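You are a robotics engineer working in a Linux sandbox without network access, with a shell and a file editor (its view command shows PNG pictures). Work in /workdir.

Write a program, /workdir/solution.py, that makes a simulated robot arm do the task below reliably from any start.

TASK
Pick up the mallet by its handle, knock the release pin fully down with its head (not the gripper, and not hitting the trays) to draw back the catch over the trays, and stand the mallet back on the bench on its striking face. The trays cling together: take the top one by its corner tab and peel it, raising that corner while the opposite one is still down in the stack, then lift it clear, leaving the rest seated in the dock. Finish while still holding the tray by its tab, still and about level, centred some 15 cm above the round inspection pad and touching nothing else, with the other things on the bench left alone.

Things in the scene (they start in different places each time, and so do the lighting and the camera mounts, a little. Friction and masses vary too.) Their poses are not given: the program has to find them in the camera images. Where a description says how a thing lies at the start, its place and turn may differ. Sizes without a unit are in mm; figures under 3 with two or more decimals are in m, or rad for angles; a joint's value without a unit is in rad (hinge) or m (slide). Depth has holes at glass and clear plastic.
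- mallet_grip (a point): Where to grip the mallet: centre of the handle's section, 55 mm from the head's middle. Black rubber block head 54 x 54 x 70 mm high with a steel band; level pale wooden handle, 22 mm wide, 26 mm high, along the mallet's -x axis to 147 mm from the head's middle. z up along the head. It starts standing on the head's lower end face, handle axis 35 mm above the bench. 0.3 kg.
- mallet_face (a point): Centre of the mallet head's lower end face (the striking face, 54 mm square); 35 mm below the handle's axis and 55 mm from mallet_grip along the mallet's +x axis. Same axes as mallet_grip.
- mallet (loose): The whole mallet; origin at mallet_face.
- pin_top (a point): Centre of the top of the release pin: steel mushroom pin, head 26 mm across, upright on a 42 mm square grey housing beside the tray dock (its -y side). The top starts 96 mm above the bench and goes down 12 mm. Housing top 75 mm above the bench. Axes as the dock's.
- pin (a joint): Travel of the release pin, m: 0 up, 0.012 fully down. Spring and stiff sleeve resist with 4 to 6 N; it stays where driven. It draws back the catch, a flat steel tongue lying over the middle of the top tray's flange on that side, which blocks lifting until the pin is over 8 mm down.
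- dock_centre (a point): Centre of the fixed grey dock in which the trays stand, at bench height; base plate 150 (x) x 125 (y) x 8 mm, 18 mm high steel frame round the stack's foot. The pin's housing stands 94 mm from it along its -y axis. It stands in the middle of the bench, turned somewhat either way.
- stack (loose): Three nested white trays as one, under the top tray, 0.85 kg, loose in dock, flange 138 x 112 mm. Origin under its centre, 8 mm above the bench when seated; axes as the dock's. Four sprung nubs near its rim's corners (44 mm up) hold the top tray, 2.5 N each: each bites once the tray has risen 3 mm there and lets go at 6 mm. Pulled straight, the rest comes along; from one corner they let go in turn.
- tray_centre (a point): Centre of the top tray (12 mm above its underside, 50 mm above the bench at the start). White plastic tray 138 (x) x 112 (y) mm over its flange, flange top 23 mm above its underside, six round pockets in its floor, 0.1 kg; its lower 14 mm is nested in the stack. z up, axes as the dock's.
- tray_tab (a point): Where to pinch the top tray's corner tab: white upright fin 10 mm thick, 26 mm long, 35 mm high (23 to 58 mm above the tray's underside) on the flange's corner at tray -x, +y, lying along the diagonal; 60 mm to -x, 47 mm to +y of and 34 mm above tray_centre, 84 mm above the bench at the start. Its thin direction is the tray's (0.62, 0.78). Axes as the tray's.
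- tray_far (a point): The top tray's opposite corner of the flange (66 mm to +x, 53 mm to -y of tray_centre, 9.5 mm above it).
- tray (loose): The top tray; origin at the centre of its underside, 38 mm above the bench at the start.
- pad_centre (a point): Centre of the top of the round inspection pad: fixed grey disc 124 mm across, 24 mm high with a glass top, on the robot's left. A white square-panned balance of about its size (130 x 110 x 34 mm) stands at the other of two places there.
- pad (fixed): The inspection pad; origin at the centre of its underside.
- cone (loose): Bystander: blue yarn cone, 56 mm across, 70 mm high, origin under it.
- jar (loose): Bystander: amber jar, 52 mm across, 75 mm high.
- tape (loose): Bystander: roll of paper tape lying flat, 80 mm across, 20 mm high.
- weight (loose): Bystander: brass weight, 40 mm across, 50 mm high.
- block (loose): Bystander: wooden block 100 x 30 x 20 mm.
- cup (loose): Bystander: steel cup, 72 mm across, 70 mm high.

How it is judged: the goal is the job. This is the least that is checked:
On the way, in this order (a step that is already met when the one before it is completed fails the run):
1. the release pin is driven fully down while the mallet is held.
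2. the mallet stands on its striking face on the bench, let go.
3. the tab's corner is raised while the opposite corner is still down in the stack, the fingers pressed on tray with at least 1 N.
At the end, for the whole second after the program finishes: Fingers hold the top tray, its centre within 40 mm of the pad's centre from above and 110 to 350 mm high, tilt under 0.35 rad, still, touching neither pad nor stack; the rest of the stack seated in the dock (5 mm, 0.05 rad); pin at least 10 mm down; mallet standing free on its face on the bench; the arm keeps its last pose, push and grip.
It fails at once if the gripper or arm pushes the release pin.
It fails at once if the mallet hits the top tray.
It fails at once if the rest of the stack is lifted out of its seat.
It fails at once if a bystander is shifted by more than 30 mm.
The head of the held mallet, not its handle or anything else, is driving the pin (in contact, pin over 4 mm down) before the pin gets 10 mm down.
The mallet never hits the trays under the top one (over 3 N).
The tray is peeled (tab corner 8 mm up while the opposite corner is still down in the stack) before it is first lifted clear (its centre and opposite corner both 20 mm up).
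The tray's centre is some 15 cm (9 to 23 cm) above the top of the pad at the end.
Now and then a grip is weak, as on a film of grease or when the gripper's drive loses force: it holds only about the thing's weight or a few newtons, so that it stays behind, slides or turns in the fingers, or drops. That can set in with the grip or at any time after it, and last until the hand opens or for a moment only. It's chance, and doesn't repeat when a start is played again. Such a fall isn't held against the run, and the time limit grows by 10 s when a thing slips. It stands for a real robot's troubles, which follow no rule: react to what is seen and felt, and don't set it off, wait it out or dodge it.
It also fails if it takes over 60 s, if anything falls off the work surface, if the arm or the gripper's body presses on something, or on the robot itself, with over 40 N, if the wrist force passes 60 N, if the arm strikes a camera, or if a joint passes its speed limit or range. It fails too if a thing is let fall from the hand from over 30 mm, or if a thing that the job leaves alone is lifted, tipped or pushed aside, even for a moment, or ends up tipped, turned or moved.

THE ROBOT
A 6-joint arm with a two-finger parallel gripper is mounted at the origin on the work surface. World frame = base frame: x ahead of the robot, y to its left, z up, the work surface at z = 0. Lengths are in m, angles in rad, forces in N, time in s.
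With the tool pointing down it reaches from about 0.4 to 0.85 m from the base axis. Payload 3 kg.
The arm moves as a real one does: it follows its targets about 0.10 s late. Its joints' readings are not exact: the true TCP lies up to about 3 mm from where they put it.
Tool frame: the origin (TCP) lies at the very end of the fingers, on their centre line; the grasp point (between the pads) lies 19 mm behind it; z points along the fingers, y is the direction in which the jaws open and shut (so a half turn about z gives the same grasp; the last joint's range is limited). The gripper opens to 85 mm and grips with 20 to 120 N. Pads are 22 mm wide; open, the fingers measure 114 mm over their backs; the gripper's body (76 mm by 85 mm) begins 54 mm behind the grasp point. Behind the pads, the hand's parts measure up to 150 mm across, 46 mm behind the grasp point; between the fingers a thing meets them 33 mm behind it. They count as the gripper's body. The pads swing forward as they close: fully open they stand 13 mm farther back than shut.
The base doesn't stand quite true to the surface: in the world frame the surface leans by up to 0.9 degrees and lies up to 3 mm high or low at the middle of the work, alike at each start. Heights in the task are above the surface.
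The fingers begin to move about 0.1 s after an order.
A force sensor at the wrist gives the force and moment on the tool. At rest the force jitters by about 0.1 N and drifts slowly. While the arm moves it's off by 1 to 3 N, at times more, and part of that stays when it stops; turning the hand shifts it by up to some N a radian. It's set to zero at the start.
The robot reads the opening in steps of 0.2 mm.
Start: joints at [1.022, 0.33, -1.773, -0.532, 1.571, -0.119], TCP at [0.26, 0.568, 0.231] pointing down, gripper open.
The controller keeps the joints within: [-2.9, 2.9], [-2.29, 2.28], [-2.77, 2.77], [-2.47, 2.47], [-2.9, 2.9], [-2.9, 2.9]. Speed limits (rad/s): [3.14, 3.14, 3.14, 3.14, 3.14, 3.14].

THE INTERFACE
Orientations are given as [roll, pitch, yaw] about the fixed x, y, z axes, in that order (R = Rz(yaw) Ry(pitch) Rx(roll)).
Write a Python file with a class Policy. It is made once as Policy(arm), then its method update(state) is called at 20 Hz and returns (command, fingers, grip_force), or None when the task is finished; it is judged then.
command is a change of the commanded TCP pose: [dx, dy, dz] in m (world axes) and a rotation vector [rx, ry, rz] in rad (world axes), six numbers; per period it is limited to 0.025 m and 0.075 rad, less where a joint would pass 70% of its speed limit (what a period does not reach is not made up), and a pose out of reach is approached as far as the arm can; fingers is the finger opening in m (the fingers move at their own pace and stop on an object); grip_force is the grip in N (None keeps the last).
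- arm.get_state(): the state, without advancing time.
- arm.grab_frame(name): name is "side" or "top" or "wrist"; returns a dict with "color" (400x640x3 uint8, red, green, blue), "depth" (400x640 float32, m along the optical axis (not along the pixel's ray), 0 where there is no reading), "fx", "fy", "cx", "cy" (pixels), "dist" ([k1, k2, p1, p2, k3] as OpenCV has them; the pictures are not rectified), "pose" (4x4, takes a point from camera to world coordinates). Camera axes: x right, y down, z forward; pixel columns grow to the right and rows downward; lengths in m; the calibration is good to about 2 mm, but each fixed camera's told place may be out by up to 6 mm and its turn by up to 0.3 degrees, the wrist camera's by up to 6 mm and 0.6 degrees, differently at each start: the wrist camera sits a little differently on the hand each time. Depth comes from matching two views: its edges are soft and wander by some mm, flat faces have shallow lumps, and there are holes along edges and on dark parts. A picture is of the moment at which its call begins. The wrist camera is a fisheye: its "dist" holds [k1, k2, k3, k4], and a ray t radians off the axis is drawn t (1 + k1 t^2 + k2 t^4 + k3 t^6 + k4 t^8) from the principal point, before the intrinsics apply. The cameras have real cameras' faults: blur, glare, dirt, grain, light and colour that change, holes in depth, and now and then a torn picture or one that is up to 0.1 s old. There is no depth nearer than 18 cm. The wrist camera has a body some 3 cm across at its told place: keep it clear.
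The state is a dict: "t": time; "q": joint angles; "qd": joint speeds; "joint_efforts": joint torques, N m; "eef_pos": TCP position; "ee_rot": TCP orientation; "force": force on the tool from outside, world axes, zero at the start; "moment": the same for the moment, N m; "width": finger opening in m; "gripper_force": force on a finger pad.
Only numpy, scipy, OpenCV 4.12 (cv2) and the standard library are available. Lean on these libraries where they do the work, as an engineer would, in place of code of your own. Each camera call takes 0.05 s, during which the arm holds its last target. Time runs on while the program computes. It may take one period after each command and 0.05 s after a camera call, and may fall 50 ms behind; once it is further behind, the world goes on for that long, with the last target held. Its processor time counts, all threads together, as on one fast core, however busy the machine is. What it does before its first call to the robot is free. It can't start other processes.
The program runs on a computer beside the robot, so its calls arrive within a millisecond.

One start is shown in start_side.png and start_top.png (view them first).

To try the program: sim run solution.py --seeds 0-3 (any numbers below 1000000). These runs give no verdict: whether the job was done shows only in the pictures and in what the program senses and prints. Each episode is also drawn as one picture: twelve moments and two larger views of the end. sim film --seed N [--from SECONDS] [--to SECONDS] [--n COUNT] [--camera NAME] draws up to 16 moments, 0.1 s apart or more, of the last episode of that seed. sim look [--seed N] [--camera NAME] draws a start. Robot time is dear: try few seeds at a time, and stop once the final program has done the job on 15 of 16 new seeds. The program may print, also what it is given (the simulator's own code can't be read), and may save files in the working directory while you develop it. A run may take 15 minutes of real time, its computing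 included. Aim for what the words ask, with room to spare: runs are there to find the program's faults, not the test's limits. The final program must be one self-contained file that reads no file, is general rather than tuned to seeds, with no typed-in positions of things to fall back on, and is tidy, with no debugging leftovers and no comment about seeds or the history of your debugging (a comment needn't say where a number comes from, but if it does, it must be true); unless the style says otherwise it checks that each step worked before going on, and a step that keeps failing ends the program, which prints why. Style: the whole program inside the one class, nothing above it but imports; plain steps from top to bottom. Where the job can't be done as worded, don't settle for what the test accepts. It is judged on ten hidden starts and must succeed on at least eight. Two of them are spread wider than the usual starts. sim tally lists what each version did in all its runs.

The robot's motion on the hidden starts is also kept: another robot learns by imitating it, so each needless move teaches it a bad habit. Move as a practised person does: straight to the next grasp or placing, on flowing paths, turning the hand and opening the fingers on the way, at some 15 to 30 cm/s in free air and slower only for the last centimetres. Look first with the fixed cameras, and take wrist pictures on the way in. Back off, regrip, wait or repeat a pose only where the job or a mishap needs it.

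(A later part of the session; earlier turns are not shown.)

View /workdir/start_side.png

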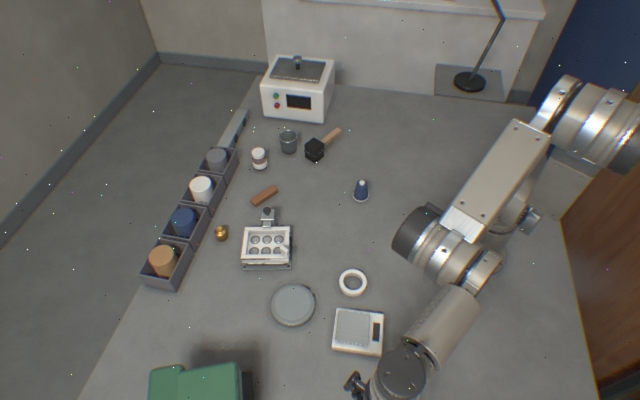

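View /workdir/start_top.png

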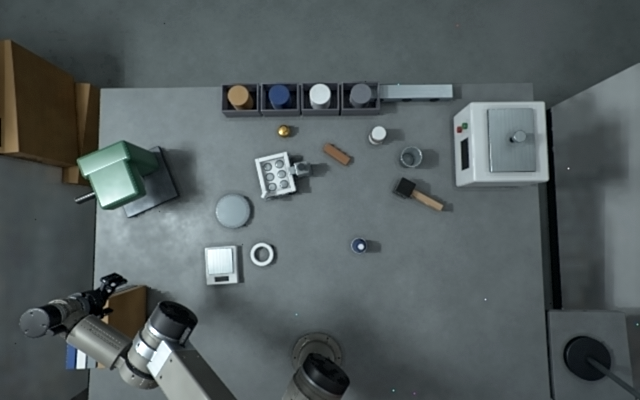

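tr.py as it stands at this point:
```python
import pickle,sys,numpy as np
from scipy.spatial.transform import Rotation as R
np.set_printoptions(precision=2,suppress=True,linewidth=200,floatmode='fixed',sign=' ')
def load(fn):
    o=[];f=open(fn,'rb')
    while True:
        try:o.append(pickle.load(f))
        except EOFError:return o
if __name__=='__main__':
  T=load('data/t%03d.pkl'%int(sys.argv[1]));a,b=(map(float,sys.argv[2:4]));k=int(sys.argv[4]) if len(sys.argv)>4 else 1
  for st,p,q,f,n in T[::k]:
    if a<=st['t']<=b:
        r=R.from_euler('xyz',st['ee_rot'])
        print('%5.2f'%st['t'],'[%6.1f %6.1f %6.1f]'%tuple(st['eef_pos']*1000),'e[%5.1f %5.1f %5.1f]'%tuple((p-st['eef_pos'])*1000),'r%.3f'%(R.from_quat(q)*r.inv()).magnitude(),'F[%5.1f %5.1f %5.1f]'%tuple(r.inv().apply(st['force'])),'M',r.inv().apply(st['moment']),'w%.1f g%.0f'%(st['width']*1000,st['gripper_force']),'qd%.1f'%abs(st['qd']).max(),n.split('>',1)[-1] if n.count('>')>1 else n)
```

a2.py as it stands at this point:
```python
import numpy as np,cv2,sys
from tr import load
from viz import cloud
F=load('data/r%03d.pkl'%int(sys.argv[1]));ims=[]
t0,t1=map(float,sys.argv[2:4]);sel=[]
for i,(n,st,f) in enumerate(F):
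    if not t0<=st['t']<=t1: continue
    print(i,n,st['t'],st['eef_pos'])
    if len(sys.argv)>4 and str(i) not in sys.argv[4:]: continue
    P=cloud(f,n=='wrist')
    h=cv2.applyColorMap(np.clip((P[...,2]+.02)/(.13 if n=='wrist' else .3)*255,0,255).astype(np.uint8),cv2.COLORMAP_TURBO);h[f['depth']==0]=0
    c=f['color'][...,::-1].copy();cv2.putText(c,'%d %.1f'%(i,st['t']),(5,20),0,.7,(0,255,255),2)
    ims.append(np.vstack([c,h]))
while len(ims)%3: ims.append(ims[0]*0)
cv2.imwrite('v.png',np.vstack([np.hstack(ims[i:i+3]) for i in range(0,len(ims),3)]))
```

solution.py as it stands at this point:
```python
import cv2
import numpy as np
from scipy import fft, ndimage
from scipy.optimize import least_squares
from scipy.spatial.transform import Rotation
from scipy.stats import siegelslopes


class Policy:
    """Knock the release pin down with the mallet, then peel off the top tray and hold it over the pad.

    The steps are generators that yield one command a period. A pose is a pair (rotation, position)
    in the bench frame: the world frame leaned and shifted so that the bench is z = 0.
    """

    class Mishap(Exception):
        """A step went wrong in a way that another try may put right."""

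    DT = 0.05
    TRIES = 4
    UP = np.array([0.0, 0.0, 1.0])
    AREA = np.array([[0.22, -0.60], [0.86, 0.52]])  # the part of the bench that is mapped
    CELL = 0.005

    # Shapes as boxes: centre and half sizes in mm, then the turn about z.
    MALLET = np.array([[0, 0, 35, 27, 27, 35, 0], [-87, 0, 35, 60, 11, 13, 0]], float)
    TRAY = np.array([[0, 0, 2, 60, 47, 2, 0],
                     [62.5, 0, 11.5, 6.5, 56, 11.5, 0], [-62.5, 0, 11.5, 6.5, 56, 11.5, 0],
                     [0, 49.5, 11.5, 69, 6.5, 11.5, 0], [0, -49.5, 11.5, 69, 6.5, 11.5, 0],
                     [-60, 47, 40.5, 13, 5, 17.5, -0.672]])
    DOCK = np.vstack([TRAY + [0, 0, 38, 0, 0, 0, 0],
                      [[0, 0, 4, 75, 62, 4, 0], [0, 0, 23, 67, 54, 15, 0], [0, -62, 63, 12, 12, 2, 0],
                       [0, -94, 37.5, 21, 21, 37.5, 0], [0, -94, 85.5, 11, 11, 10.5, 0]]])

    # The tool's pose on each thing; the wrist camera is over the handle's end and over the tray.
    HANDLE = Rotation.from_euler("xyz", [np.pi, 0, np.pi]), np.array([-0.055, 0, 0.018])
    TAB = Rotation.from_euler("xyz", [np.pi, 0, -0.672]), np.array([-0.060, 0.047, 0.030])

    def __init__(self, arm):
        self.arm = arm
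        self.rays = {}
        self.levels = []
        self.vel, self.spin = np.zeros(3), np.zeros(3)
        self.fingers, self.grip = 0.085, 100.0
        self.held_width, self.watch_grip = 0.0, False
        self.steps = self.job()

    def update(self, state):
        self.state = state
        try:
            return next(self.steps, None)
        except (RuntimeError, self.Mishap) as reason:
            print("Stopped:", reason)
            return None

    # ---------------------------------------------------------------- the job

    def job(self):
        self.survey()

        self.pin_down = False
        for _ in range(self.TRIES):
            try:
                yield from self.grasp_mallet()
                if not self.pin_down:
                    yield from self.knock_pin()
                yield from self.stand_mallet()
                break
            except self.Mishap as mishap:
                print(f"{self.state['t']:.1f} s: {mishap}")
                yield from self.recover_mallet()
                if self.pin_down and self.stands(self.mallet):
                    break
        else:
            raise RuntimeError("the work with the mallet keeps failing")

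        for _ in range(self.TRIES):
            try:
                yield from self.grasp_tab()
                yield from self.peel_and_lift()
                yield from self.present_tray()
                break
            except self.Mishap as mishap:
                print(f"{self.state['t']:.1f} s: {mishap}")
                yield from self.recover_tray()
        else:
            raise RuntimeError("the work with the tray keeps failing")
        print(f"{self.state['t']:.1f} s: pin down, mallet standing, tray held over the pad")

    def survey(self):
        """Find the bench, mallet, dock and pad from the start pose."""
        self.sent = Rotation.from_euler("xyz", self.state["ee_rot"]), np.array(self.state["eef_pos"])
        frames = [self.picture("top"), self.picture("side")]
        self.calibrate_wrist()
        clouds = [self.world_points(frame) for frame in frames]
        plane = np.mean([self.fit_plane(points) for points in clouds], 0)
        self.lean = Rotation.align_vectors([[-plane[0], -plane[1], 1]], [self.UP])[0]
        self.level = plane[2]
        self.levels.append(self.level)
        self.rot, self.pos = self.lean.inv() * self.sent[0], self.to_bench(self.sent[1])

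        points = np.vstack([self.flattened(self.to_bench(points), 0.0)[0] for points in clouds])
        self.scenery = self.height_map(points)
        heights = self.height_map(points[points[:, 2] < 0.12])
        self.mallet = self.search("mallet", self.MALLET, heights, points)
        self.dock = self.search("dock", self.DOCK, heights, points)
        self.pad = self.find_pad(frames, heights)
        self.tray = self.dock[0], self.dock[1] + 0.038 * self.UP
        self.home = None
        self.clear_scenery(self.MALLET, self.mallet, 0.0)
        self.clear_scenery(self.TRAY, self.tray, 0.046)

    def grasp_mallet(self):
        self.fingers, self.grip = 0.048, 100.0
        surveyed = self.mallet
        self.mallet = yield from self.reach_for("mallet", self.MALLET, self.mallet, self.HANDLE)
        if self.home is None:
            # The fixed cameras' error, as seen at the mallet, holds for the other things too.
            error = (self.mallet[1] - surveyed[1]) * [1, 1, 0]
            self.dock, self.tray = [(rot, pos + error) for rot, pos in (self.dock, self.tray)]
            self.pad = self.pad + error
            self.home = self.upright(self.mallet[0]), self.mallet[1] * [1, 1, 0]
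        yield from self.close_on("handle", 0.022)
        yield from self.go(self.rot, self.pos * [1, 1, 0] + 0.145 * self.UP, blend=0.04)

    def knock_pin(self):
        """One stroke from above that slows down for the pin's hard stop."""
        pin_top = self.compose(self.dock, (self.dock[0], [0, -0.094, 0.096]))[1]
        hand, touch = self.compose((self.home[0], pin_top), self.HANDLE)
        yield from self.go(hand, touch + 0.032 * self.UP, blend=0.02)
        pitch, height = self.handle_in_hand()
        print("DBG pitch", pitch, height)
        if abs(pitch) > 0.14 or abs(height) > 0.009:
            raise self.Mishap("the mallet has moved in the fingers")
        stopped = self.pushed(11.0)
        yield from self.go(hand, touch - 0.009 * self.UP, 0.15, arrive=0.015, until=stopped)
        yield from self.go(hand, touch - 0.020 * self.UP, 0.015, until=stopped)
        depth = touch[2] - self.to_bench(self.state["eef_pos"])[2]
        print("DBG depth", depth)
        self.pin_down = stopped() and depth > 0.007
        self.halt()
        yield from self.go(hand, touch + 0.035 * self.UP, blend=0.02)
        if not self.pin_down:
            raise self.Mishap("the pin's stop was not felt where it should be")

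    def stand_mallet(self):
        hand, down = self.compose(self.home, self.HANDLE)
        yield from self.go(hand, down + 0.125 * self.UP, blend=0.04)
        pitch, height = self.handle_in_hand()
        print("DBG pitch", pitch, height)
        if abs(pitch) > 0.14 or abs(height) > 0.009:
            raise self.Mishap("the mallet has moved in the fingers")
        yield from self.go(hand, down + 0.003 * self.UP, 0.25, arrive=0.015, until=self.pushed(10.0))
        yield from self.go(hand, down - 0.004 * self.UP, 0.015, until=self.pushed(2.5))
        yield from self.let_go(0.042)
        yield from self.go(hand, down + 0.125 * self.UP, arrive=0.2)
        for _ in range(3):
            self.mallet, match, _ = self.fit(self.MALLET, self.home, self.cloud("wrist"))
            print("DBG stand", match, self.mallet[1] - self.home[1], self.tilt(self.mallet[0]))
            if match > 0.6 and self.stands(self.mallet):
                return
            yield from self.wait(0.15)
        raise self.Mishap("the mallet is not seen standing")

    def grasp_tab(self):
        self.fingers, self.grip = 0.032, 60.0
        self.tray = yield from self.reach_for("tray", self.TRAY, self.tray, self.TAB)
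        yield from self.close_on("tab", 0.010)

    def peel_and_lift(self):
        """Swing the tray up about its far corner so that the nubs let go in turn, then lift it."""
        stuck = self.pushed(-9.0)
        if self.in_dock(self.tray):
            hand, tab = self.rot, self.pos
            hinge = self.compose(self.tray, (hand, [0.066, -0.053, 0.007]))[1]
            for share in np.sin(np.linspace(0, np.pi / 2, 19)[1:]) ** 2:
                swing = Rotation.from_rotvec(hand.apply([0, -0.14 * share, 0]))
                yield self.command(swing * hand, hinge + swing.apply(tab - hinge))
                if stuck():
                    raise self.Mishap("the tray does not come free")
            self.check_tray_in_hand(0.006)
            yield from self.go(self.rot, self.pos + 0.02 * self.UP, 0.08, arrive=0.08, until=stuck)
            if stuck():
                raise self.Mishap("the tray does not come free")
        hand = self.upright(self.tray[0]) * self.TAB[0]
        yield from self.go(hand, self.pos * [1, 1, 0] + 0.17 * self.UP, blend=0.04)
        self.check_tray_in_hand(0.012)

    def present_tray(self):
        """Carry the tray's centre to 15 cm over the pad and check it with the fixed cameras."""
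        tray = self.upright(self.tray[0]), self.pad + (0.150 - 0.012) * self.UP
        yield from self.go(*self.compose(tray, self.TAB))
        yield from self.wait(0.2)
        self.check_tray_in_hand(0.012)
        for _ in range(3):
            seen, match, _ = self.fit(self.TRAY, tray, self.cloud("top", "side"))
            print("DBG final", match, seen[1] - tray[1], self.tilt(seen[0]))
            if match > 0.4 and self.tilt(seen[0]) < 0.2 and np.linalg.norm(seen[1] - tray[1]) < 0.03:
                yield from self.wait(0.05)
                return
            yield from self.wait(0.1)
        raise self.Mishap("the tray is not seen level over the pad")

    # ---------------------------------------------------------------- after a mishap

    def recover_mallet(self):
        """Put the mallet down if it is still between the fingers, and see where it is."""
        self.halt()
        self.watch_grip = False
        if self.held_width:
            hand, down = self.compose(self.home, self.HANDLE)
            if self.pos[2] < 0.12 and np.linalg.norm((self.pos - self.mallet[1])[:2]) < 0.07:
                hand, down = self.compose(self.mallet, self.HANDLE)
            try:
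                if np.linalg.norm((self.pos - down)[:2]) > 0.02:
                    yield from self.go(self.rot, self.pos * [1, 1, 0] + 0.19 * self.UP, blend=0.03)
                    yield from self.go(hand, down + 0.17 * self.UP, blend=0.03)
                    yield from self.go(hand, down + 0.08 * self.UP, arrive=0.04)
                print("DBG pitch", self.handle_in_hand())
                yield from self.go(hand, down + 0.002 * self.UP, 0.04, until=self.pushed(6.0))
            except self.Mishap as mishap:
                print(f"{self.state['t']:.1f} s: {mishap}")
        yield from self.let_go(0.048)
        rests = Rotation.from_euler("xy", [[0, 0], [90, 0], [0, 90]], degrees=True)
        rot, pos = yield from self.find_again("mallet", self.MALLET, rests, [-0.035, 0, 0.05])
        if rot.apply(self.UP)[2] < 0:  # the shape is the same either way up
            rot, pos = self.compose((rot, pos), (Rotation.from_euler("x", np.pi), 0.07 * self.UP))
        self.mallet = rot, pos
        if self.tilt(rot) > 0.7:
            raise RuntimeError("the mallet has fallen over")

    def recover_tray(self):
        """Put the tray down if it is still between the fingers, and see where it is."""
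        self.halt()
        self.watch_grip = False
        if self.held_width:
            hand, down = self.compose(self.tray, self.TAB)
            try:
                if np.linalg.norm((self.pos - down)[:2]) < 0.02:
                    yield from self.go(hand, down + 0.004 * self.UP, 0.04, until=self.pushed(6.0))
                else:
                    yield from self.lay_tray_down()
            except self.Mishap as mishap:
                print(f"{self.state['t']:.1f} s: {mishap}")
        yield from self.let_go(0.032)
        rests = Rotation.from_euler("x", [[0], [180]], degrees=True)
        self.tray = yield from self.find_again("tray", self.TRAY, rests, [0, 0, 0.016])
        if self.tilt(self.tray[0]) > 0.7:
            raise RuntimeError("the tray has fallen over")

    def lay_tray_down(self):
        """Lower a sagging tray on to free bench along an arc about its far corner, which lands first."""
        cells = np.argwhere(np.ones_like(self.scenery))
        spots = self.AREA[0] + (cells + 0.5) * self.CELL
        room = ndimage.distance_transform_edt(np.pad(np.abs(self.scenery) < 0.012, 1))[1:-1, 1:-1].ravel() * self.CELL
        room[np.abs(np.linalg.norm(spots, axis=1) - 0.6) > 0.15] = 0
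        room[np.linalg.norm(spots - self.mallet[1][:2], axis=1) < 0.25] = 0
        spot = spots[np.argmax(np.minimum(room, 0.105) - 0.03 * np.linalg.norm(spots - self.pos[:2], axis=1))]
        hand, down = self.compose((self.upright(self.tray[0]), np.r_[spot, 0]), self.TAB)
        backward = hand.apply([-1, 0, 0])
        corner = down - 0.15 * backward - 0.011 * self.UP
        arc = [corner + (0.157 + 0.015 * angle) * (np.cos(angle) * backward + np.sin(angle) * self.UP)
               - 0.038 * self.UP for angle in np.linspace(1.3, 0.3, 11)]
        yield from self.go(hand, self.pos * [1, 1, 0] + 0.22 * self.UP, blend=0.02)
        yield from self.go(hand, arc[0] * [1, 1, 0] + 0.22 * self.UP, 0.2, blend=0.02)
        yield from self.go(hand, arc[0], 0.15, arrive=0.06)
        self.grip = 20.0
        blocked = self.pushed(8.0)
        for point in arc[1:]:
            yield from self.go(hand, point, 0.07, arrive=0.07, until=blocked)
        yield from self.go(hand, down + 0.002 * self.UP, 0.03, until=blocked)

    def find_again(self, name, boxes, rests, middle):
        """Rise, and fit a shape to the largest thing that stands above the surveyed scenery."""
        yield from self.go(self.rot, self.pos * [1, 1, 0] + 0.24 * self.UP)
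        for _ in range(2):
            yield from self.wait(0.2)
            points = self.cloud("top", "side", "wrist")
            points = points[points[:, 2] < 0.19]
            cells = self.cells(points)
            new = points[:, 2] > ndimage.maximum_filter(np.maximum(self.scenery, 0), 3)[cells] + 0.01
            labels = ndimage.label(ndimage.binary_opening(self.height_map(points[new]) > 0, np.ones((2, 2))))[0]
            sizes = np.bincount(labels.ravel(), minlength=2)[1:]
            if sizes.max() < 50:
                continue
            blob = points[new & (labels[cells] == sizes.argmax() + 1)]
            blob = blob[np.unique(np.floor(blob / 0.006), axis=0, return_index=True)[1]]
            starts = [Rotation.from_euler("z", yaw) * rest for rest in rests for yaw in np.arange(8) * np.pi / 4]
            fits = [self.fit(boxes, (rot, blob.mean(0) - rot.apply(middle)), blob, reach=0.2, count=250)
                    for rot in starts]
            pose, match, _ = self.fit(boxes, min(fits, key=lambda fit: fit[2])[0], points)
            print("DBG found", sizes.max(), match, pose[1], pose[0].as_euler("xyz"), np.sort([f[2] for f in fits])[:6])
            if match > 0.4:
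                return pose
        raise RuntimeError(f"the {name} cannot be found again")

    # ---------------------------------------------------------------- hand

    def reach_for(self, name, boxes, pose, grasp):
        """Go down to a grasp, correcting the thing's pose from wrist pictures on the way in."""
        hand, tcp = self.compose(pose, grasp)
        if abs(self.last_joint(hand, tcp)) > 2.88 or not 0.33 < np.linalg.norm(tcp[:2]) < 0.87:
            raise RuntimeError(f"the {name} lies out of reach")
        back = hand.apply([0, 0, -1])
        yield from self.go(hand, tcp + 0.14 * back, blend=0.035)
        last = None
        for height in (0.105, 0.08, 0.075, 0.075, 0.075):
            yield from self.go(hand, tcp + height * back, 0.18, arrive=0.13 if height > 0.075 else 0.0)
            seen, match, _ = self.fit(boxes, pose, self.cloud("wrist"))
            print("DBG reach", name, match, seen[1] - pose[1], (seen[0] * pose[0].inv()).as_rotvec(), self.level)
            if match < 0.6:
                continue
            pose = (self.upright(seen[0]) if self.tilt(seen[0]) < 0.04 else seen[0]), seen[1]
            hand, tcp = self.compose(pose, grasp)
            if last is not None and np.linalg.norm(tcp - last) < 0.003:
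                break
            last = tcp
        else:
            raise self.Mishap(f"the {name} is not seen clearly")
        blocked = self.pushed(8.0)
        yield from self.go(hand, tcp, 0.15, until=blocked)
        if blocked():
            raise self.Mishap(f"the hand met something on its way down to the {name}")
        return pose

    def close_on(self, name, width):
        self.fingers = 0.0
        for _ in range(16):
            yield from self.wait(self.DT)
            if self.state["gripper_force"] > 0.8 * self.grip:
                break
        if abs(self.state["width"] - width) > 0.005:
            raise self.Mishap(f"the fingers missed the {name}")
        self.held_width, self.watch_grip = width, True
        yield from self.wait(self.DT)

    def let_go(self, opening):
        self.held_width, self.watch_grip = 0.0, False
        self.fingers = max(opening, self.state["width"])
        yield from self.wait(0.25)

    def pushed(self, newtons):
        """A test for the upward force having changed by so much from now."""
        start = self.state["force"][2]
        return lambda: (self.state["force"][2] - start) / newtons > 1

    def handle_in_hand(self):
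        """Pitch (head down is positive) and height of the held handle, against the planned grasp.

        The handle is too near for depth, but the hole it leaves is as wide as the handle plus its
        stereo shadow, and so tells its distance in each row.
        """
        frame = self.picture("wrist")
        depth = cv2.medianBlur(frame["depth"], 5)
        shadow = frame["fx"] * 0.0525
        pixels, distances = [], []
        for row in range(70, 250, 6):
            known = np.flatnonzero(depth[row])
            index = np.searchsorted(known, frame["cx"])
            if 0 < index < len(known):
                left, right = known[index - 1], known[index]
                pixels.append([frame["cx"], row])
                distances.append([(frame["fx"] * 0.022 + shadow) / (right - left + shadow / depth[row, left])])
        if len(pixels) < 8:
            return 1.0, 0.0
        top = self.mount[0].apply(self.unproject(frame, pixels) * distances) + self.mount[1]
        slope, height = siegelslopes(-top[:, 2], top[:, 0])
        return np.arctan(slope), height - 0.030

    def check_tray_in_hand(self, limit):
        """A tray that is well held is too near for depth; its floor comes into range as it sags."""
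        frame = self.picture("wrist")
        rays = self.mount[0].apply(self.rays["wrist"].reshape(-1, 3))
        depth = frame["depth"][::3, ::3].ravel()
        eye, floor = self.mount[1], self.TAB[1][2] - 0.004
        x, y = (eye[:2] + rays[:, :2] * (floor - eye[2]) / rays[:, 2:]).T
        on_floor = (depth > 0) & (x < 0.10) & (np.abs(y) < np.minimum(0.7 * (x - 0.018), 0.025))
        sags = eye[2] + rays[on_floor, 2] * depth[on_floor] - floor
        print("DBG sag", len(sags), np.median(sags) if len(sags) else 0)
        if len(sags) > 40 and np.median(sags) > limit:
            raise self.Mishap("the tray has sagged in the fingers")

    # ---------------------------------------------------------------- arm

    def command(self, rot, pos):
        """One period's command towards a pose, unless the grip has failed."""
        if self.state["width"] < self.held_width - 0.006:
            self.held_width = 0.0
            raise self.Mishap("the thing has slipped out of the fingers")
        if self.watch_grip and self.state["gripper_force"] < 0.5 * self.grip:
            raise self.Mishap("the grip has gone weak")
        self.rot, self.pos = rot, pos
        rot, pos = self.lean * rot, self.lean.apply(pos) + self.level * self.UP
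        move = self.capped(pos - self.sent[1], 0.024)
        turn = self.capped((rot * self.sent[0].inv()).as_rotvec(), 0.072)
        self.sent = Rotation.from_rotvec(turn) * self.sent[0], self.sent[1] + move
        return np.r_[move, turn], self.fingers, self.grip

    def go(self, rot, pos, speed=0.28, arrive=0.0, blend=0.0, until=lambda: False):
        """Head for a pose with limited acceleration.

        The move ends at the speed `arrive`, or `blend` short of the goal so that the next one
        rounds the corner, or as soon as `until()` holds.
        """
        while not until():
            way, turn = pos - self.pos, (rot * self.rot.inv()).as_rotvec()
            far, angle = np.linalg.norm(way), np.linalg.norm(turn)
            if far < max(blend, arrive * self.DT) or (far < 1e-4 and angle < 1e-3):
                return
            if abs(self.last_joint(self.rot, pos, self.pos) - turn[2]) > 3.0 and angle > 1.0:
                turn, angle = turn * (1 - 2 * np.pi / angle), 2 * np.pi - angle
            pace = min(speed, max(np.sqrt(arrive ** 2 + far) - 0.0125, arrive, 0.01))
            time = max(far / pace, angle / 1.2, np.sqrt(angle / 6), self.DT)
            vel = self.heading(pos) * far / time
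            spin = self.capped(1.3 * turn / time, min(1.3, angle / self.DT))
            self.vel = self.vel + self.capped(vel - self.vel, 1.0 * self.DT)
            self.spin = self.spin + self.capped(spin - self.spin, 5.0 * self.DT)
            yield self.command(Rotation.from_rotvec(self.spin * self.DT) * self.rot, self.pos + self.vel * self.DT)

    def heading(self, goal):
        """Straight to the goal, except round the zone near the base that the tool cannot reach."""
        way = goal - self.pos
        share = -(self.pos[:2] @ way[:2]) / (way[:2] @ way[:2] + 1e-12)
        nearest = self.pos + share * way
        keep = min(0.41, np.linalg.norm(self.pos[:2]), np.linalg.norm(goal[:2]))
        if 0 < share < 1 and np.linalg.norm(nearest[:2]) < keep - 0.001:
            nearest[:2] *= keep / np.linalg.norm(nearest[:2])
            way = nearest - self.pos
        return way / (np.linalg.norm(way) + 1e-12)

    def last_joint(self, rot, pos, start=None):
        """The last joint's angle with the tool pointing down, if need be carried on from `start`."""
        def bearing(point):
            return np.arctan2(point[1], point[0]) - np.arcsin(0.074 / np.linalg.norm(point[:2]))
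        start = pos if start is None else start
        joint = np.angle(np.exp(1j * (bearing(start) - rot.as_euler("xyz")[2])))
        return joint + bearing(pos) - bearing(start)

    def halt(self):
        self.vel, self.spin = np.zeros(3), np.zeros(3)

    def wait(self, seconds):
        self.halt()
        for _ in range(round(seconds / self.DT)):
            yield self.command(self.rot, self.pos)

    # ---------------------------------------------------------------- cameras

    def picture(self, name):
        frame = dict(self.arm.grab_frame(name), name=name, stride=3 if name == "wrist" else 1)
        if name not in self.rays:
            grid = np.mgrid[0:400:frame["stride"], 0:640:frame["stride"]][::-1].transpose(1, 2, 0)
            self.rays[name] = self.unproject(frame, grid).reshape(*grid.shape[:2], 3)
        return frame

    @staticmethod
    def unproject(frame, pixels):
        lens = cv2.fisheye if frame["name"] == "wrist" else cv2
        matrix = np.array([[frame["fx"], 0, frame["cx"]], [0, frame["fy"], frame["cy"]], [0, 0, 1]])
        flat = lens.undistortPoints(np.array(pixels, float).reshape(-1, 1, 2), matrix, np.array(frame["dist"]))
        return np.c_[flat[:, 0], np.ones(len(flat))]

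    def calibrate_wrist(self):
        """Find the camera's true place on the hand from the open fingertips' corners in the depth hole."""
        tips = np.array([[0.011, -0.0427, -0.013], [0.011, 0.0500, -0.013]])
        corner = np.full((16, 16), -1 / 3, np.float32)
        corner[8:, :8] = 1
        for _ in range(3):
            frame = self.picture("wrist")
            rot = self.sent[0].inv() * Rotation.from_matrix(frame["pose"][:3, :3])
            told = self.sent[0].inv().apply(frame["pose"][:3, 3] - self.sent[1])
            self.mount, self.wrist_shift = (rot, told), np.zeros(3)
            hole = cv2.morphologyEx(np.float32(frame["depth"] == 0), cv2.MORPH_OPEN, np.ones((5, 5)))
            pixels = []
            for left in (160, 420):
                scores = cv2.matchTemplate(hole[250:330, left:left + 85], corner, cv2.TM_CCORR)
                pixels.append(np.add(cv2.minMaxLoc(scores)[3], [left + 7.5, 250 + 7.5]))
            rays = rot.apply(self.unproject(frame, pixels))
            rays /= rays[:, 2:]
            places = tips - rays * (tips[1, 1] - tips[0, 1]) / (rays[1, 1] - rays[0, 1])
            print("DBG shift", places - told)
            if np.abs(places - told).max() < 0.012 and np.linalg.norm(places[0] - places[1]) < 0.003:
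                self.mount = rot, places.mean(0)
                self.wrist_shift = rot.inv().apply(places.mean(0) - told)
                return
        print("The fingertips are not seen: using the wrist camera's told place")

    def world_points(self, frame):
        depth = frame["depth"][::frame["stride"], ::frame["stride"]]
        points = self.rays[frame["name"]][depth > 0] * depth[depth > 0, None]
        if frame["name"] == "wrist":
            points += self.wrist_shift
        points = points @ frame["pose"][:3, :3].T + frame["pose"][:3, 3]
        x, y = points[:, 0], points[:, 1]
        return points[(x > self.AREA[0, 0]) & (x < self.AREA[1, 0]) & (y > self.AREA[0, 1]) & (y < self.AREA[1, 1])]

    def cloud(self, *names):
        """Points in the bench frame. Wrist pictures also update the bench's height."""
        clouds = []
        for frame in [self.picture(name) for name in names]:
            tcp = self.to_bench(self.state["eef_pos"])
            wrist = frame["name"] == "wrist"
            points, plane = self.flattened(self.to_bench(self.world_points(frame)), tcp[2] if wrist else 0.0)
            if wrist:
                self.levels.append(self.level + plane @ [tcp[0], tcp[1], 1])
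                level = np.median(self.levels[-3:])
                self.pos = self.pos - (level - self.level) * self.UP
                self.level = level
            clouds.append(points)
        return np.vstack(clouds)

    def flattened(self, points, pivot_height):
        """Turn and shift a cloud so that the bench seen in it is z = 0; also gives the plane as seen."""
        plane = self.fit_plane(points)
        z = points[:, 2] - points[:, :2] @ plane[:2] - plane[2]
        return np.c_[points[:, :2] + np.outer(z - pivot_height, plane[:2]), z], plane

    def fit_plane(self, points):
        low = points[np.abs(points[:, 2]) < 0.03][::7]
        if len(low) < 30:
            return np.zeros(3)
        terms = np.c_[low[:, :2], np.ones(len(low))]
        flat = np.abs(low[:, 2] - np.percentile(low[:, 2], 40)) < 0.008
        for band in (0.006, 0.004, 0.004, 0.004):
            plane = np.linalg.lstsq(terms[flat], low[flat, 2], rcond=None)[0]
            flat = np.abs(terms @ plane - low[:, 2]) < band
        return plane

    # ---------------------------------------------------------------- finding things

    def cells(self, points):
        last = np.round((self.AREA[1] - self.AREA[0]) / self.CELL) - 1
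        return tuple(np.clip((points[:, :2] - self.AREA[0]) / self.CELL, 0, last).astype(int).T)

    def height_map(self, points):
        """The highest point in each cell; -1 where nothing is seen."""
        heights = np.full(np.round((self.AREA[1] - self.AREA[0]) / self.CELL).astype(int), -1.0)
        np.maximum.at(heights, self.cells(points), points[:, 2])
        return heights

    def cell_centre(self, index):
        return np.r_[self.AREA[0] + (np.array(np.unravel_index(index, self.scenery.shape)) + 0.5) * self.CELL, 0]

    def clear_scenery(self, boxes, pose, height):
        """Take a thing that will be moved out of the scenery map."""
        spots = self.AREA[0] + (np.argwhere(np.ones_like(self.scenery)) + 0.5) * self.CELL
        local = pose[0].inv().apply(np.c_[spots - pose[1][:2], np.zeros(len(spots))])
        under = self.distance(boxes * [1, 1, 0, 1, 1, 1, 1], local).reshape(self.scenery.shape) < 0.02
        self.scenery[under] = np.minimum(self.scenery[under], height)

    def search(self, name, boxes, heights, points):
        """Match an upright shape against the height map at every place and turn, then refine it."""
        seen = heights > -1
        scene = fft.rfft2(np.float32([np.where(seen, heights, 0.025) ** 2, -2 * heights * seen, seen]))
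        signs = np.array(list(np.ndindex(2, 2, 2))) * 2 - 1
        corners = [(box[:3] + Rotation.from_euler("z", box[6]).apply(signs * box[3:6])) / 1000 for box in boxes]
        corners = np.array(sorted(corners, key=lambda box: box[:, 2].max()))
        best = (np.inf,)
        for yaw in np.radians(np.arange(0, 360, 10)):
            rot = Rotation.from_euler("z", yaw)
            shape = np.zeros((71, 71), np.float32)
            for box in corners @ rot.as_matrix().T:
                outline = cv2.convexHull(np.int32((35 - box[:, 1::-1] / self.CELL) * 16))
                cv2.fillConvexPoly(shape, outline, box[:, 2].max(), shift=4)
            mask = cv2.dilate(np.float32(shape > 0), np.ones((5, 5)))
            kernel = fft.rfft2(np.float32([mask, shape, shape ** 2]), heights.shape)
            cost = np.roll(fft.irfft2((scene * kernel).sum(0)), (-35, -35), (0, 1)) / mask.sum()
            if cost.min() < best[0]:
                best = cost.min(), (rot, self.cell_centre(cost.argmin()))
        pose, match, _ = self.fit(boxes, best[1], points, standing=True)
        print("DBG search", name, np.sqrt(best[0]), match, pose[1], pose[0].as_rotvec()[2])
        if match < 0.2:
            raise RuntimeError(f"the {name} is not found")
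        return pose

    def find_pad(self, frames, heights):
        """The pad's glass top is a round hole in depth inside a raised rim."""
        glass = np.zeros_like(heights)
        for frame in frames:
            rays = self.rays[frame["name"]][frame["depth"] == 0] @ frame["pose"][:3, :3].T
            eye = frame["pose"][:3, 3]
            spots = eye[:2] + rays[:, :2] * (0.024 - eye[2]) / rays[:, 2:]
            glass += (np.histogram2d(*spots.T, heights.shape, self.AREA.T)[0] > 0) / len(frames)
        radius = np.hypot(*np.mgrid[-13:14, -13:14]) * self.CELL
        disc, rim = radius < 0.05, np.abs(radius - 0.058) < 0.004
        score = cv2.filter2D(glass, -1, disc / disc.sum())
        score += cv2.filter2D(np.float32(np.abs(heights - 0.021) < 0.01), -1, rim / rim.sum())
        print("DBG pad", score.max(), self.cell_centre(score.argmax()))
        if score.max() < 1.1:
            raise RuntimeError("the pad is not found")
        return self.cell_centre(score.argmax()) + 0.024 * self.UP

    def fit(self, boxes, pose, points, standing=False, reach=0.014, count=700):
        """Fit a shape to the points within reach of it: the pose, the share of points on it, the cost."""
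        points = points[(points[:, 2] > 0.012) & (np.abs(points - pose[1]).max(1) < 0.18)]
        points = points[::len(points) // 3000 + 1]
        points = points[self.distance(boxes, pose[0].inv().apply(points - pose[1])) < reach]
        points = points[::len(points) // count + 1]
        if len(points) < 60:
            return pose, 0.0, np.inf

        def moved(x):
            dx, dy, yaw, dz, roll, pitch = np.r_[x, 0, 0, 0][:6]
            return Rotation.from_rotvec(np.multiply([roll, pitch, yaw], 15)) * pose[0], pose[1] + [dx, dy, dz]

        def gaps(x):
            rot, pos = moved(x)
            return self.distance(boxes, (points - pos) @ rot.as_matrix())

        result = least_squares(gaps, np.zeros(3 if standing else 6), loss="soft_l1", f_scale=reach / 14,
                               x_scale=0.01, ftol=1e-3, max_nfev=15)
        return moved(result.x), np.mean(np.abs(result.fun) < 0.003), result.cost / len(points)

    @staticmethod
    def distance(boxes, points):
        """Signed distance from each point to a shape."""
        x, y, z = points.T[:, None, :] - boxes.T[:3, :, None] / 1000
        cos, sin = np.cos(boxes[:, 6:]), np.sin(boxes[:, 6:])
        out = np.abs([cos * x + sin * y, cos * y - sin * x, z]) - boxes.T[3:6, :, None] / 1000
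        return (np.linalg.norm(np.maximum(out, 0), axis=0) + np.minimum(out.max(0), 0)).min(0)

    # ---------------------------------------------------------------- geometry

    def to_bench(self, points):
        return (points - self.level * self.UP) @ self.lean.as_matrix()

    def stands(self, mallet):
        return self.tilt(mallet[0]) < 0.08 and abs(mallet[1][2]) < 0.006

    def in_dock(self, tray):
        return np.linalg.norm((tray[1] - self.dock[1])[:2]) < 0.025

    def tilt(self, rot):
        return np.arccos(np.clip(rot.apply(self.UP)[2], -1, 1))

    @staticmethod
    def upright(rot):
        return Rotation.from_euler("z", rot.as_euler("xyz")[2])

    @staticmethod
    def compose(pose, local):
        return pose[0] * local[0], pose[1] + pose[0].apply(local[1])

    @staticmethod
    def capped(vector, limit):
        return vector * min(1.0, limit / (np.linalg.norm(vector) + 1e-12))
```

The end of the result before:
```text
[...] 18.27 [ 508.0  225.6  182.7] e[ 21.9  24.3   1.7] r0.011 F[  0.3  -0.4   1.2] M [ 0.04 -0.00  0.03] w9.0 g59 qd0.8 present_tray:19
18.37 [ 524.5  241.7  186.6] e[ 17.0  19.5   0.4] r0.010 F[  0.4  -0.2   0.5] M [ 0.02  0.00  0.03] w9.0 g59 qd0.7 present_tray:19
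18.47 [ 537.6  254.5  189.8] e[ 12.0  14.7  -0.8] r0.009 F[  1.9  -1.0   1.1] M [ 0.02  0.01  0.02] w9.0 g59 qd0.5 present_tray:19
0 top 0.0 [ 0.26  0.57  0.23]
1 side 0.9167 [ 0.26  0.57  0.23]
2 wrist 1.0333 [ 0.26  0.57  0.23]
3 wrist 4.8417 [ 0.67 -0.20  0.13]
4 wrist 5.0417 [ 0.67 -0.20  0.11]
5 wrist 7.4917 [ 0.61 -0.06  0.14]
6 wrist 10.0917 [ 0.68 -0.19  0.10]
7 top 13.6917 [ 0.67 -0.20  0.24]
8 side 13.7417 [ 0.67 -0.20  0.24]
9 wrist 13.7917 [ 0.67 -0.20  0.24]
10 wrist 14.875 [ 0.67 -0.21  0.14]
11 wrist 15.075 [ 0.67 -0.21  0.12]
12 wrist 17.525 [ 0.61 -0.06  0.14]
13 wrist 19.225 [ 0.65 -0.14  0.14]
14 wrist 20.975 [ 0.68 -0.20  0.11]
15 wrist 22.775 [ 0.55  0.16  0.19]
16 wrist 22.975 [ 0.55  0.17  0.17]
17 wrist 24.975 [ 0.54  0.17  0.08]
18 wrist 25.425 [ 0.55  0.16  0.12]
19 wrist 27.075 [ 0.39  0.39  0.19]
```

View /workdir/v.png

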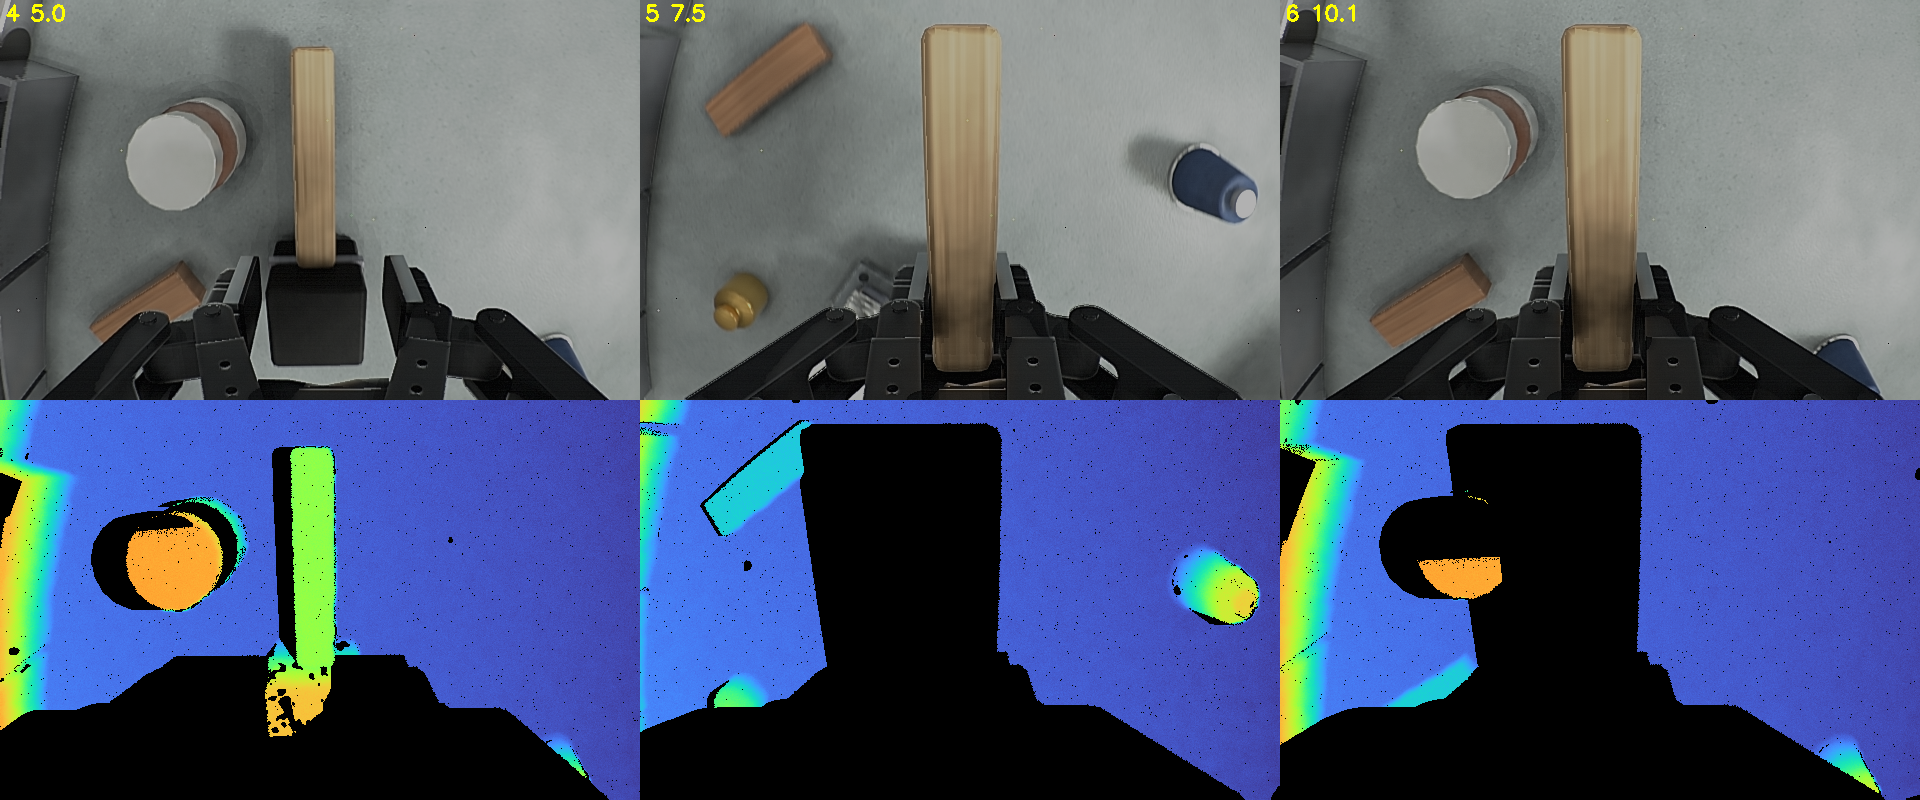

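```bash
cd /workdir; python3 - <<'E'
s=open('solution.py').read()
def rep(a,b,n=1):
    global s
    assert s.count(a)>=1,a
    s=s.replace(a,b)
def block(start,end,new):
    global s
    a=s.index(start);b=s.index(end,a);s=s[:a]+new+s[b:]
rep("from scipy.stats import siegelslopes\n","")
rep("self.held_width, self.watch_grip = 0.0, False\n        self.steps","self.held_width, self.watch_grip, self.weak_periods = 0.0, False, 0\n        self.steps")
rep('''        self.clear_scenery(self.MALLET, self.mallet, 0.0)
        self.clear_scenery(self.TRAY, self.tray, 0.046)
''','''        self.scenery[self.footprint(self.MALLET, self.mallet)] = 0.0
''')
rep('''        yield from self.close_on("handle", 0.022)
''','''        yield from self.close_on("handle", 0.022)
        self.droop = 0.0
''')
block("    def knock_pin","    def grasp_tab",'''    def knock_pin(self):
        """One stroke from above that slows down for the pin's hard stop."""
        on_pin = self.home[0], self.dock[1] + self.dock[0].apply([0, -0.094, 0.096])
        hand, touch = self.hand_for(on_pin)
        yield from self.go(hand, touch + 0.032 * self.UP, blend=0.025)
        self.check_mallet_in_hand()
        hand, touch = self.hand_for(on_pin)
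        stopped = self.pushed(11.0)
        yield from self.go(hand, touch - 0.009 * self.UP, 0.15, arrive=0.015, until=stopped)
        yield from self.go(hand, touch - 0.020 * self.UP, 0.015, until=stopped)
        depth = touch[2] - self.tcp()[2]
        print("DBG depth", depth)
        self.pin_down = stopped() and depth > 0.006
        self.halt()
        yield from self.go(hand, touch + 0.035 * self.UP, blend=0.02)
        if not self.pin_down:
            raise self.Mishap("the pin's stop was not felt where it should be")

    def stand_mallet(self):
        """Stand the mallet where it was, and look at it on the way up."""
        hand, down = self.hand_for(self.home)
        yield from self.go(hand, down + 0.125 * self.UP, blend=0.04)
        self.check_mallet_in_hand()
        self.mallet = self.home
        hand, down = self.hand_for(self.home)
        landed = self.pushed(5.0)
        yield from self.go(hand, down + 0.012 * self.UP, 0.25, arrive=0.06, until=landed)
        yield from self.go(hand, down, 0.06, until=landed)
        yield from self.settle(0.0025)
        yield from self.let_go(0.042)
        yield from self.go(hand, down + 0.125 * self.UP, arrive=0.2)
        for _ in range(3):
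            seen, match, _ = self.fit(self.MALLET, self.home, self.cloud("wrist"))
            print("DBG stand", match, seen[1] - self.home[1], self.tilt(seen[0]))
            if match > 0.7 and self.stands(seen):
                return
            yield from self.wait(0.15)
        raise self.Mishap("the mallet is not seen standing")

''')
block("            for share in np.sin","                if stuck():",'''            wrist = hand.apply([0, 0, -0.3]) + tab - hinge
            for share in np.linspace(0, 1, 25)[1:]:
                # The big joints lag behind the wrist's, so the wrist's centre is sent a little ahead.
                swing, ahead = (Rotation.from_rotvec(hand.apply([0, -0.07 * (1 - np.cos(np.pi * part)), 0]))
                                for part in (share, min(share + 0.06, 1)))
                lead = ahead.apply(wrist) - swing.apply(wrist)
                yield self.command(swing * hand, hinge + swing.apply(tab - hinge) + lead)
''')
rep("yield from self.go(self.rot, self.pos + 0.02 * self.UP, 0.08, arrive=0.08, until=stuck)","yield from self.go(self.rot, self.pos + 0.025 * self.UP, 0.08, arrive=0.08, until=stuck)")
block("    def recover_mallet","    def lay_tray_down",'''    def recover_mallet(self):
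        """Put the mallet down if it is still between the fingers, and see where it is."""
        self.halt()
        self.watch_grip = False
        if self.held_width:
            try:
                hand, down = self.hand_for(self.mallet)
                if np.linalg.norm((self.pos - down)[:2]) > 0.025:
                    self.mallet = self.home
                    hand, down = self.hand_for(self.home)
                    yield from self.go(self.rot, self.pos * [1, 1, 0] + 0.18 * self.UP, blend=0.03)
                    yield from self.go(hand, down + 0.16 * self.UP, blend=0.03)
                    yield from self.go(hand, down + 0.07 * self.UP, arrive=0.04)
                yield from self.go(hand, down + 0.002 * self.UP, 0.04, until=self.pushed(6.0))
            except self.Mishap as mishap:
                print(f"{self.state['t']:.1f} s: {mishap}")
        yield from self.let_go(0.048)
        rests = Rotation.from_euler("xy", [[0, 0], [90, 0], [0, 90]], degrees=True)
        rot, pos = yield from self.find_again("mallet", self.MALLET, self.mallet, rests, self.scenery)
        if rot.apply(self.UP)[2] < 0:  # the shape is the same either way up
            rot, pos = self.compose((rot, pos), (Rotation.from_euler("x", np.pi), 0.07 * self.UP))
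        self.mallet = rot, pos
        if self.tilt(rot) > 0.7:
            raise RuntimeError("the mallet has fallen over")

    def recover_tray(self):
        """Put the tray down if it is still between the fingers, and see where it is."""
        self.halt()
        self.watch_grip = False
        scenery = self.scenery.copy()
        scenery[self.footprint(self.TRAY, self.dock)] = 0.046
        scenery[self.footprint(self.MALLET, self.mallet)] = 0.075
        if self.held_width:
            try:
                hand, down = self.compose(self.tray, self.TAB)
                if np.linalg.norm((self.pos - down)[:2]) < 0.02:
                    yield from self.go(hand, down + 0.004 * self.UP, 0.04, until=self.pushed(6.0))
                else:
                    yield from self.lay_tray_down(scenery)
            except self.Mishap as mishap:
                print(f"{self.state['t']:.1f} s: {mishap}")
        yield from self.let_go(0.032)
        rests = Rotation.from_euler("x", [[0], [180]], degrees=True)
        self.tray = yield from self.find_again("tray", self.TRAY, self.tray, rests, scenery)
        if self.tilt(self.tray[0]) > 0.7:
            raise RuntimeError("the tray has fallen over")

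''')
block("    def lay_tray_down","        backward = ",'''    def lay_tray_down(self, scenery):
        """Lower a sagging tray on to free bench along an arc about its far corner, which lands first."""
        spots = self.cell_centre(np.arange(scenery.size))
        room = ndimage.distance_transform_edt(np.pad(np.abs(scenery) < 0.012, 1))[1:-1, 1:-1].ravel() * self.CELL
        room[np.abs(np.linalg.norm(spots, axis=1) - 0.62) > 0.15] = 0
        merit = np.minimum(room, 0.105) - 0.03 * np.linalg.norm(spots - self.pos, axis=1)
        self.tray = self.upright(self.tray[0]), spots[merit.argmax()]
        print("DBG lay", self.tray[1], room[merit.argmax()])
        hand, down = self.compose(self.tray, self.TAB)
''')
block("    def find_again","    # ---------------------------------------------------------------- hand",'''    def find_again(self, name, boxes, last, rests, scenery):
        """Rise and look for a thing where it was last; failing that, in whatever stands above the scenery."""
        yield from self.go(self.rot, self.pos * [1, 1, 0] + max(self.pos[2], last[1][2] + 0.15) * self.UP)
        yield from self.settle(0.005)
        points = self.cloud("wrist")
        pose, match, _ = self.fit(boxes, self.fit(boxes, last, points, reach=0.03)[0], points)
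        print("DBG near", match, pose[1], pose[0].as_euler("xyz"))
        if match > 0.85 and self.shows_grip(boxes, pose, points):
            return pose

        yield from self.go(self.rot, self.pos * [1, 1, 0] + 0.25 * self.UP)
        for _ in range(2):
            yield from self.wait(0.2)
            points = self.cloud("top", "side", "wrist")
            points = points[points[:, 2] < 0.19]
            cells = self.cells(points)
            new = points[:, 2] > ndimage.maximum_filter(np.maximum(scenery, 0), 3)[cells] + 0.01
            labels = ndimage.label(ndimage.binary_opening(self.height_map(points[new]) > 0, np.ones((2, 2))))[0]
            sizes = np.bincount(labels.ravel(), minlength=2)[1:]
            if sizes.max() < 50:
                continue
            blob = points[new & (labels[cells] == sizes.argmax() + 1)]
            blob = blob[np.unique(np.floor(blob / 0.006), axis=0, return_index=True)[1]]
            middle = np.average(boxes[:, :3], 0, boxes[:, 3:6].prod(1)) / 1000
            starts = [Rotation.from_euler("z", yaw) * rest for rest in rests for yaw in np.arange(8) * np.pi / 4]
            fits = [self.fit(boxes, (rot, blob.mean(0) - rot.apply(middle)), blob, reach=0.1, count=250)
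                    for rot in starts]
            pose, match, _ = self.fit(boxes, min(fits, key=lambda fit: fit[2])[0], points)
            print("DBG found", sizes.max(), match, pose[1], pose[0].as_euler("xyz"), 1e6 * np.sort([f[2] for f in fits])[:6])
            if match > 0.5:
                return pose
        raise RuntimeError(f"the {name} cannot be found again")

''')
rep('''            seen, match, _ = self.fit(boxes, pose, self.cloud("wrist"))
''','''            points = self.cloud("wrist")
            seen, match, _ = self.fit(boxes, pose, points)
''')
rep("            if match < 0.6:\n","            if match < 0.7 or not self.shows_grip(boxes, seen, points):\n")
rep('''    def close_on(self, name, width):
''','''    def close_on(self, name, width):
        yield from self.settle(0.003)
''')
block("    def handle_in_hand","    def check_tray_in_hand",'''    def hand_for(self, mallet):
        """The tool's pose that puts the held mallet at a pose, allowing for its droop in the fingers."""
        pads = self.HANDLE[1] + 0.019 * self.UP
        back = Rotation.from_euler("y", -self.droop)
        return self.compose(mallet, (back * self.HANDLE[0], pads + back.apply(self.HANDLE[1] - pads)))

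    def check_mallet_in_hand(self):
        """Measure how far the mallet's head droops, and whether the handle has slid.

        The handle is too near for depth, but the hole it leaves is as wide as the handle plus its
        stereo shadow, and so tells its distance in each row.
        """
        frame = self.picture("wrist")
        depth = cv2.medianBlur(frame["depth"], 5)
        shadow = frame["fx"] * 0.0525
        pixels, distances = [], []
        for row in range(70, 250, 6):
            known = np.flatnonzero(depth[row])
            index = np.searchsorted(known, frame["cx"])
            if 0 < index < len(known):
                left, right = known[index - 1], known[index]
                pixels.append([frame["cx"], row])
                distances.append([(frame["fx"] * 0.022 + shadow) / (right - left + shadow / depth[row, left])])
        if len(pixels) < 8:
            raise self.Mishap("the handle is not seen in the fingers")
        x, _, z = (self.mount[0].apply(self.unproject(frame, pixels) * distances) + self.mount[1]).T
        # Holes beside the handle spoil some rows: take the line that most rows agree on.
        lines = [np.polyfit(x[[i, j]], -z[[i, j]], 1) for i in range(len(x)) for j in range(i + 6, len(x), 3)]
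        agree = max((np.abs(np.polyval(line, x) + z) < 0.0006 for line in lines), key=np.sum)
        slope, height = np.polyfit(x[agree], -z[agree], 1)
        droop = np.arctan(slope) + 0.025  # a level handle reads about -0.025
        print("DBG pitch", droop, height, agree.sum(), len(x))
        if agree.sum() < 12:
            return
        if abs(droop) > 0.2 or abs(height - 0.029) > 0.008:
            raise self.Mishap("the mallet has moved in the fingers")
        self.droop = droop

''')
rep('''        if self.watch_grip and self.state["gripper_force"] < 0.5 * self.grip:
''','''        weak = self.watch_grip and self.state["gripper_force"] < 0.5 * self.grip
        self.weak_periods = self.weak_periods + 1 if weak else 0
        if self.weak_periods > 1:
''')
rep('''    def halt(self):''','''    def settle(self, tolerance):
        """Give the arm a moment to catch up with its target."""
        for _ in range(6):
            if np.linalg.norm(self.tcp() - self.pos) < tolerance:
                return
            yield from self.wait(self.DT)

    def halt(self):''')
block("    def picture(","    @staticmethod\n    def unproject",'''    def picture(self, name):
        frame = dict(self.arm.grab_frame(name), name=name, stride=3 if name == "wrist" else 1)
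        if name not in self.rays:
            coarse = self.unproject(frame, np.mgrid[0:401:8, 0:641:8][::-1].transpose(1, 2, 0)).reshape(51, 81, 3)
            rows, columns = np.float32(np.mgrid[0:400:frame["stride"], 0:640:frame["stride"]]) / 8
            self.rays[name] = cv2.remap(np.float32(coarse), columns, rows, cv2.INTER_LINEAR)
        return frame

''')
block("    def world_points","        x, y = points",'''    def world_points(self, frame):
        pose = frame["pose"][:3].copy()
        if frame["name"] == "wrist":
            pose[:, 3] += pose[:, :3] @ self.wrist_shift
        depth = frame["depth"][::frame["stride"], ::frame["stride"]]
        points = cv2.transform(self.rays[frame["name"]] * depth[..., None], pose)[depth > 0]
''')
rep('tcp = self.to_bench(self.state["eef_pos"])\n','tcp = self.tcp()\n')
block("    def cell_centre","    def search(",'''    def cell_centre(self, index):
        cells = np.stack(np.unravel_index(index, self.scenery.shape), -1)
        return (self.AREA[0] + (cells + 0.5) * self.CELL) @ np.eye(2, 3)

    def footprint(self, boxes, pose):
        """The cells under and close round an upright shape."""
        local = pose[0].inv().apply(self.cell_centre(np.arange(self.scenery.size)) - pose[1]) * [1, 1, 0]
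        return self.distance(boxes * [1, 1, 0, 1, 1, 1, 1], local).reshape(self.scenery.shape) < 0.015

    def shows_grip(self, boxes, pose, points):
        """Whether the top of a shape's last box, the handle or the tab, is seen."""
        local = pose[0].inv().apply(points - pose[1])
        return np.sum(self.distance(boxes[-1:], local[local[:, 2] > boxes[-1, 2] / 1000]) < 0.003) > 12

''')
rep('''    def stands(self''','''    def tcp(self):
        return self.to_bench(self.state["eef_pos"])

    def stands(self''')
rep("        self.home = None\n","        self.home, self.droop = None, 0.0\n")
open('solution.py','w').write(s)
E
cat > off3.py <<'E'
import numpy as np,time,sys
from tr import load
from solution import *
np.set_printoptions(precision=4)
class Arm:
    def grab_frame(s,n): return dict(s.F[s.i[n]][2])
for run,idx in ((2,(5,6,12,13)),(3,()),(4,(5,6)),(5,(5,6))):
  arm=Arm();F=arm.F=load('data/r%03d.pkl'%run);arm.i={'wrist':2,'top':0,'side':1}
  p=Policy(arm);p.state=F[0][1];t=time.process_time();p.survey();print(time.process_time()-t)
  for i in idx:
    arm.i['wrist']=i;t=time.process_time();p.check_mallet_in_hand();print(time.process_time()-t)
E
OMP_NUM_THREADS=1 OPENBLAS_NUM_THREADS=1 python3 off3.py | grep -v -e search -e shift -e '^ ' -e pad
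```

```text
0.347598109
DBG pitch 0.07065901021863678 0.02734204271230388 29 30
0.008744510000000094
DBG pitch 0.0647859593104817 0.02705835378841945 16 30
0.007888589999999862
DBG pitch 0.06321501075008895 0.02760946455598663 30 30
0.008506844000000013
DBG pitch 0.060930613219102134 0.027658527099350697 28 30
0.008644837999999933
0.7292401910000001
0.8488930860000004
DBG pitch 0.00029652360676747994 0.028438077105212532 30 30
0.010709138000000173
DBG pitch 0.0013937139613528042 0.028222948398599255 30 30
0.010212330000000769
0.23900470600000023
DBG pitch -0.005746478682862266 0.028486911280763853 30 30
0.007867437999999893
DBG pitch -0.007957771771330516 0.02847608463418907 30 30
0.008026261999999562
```

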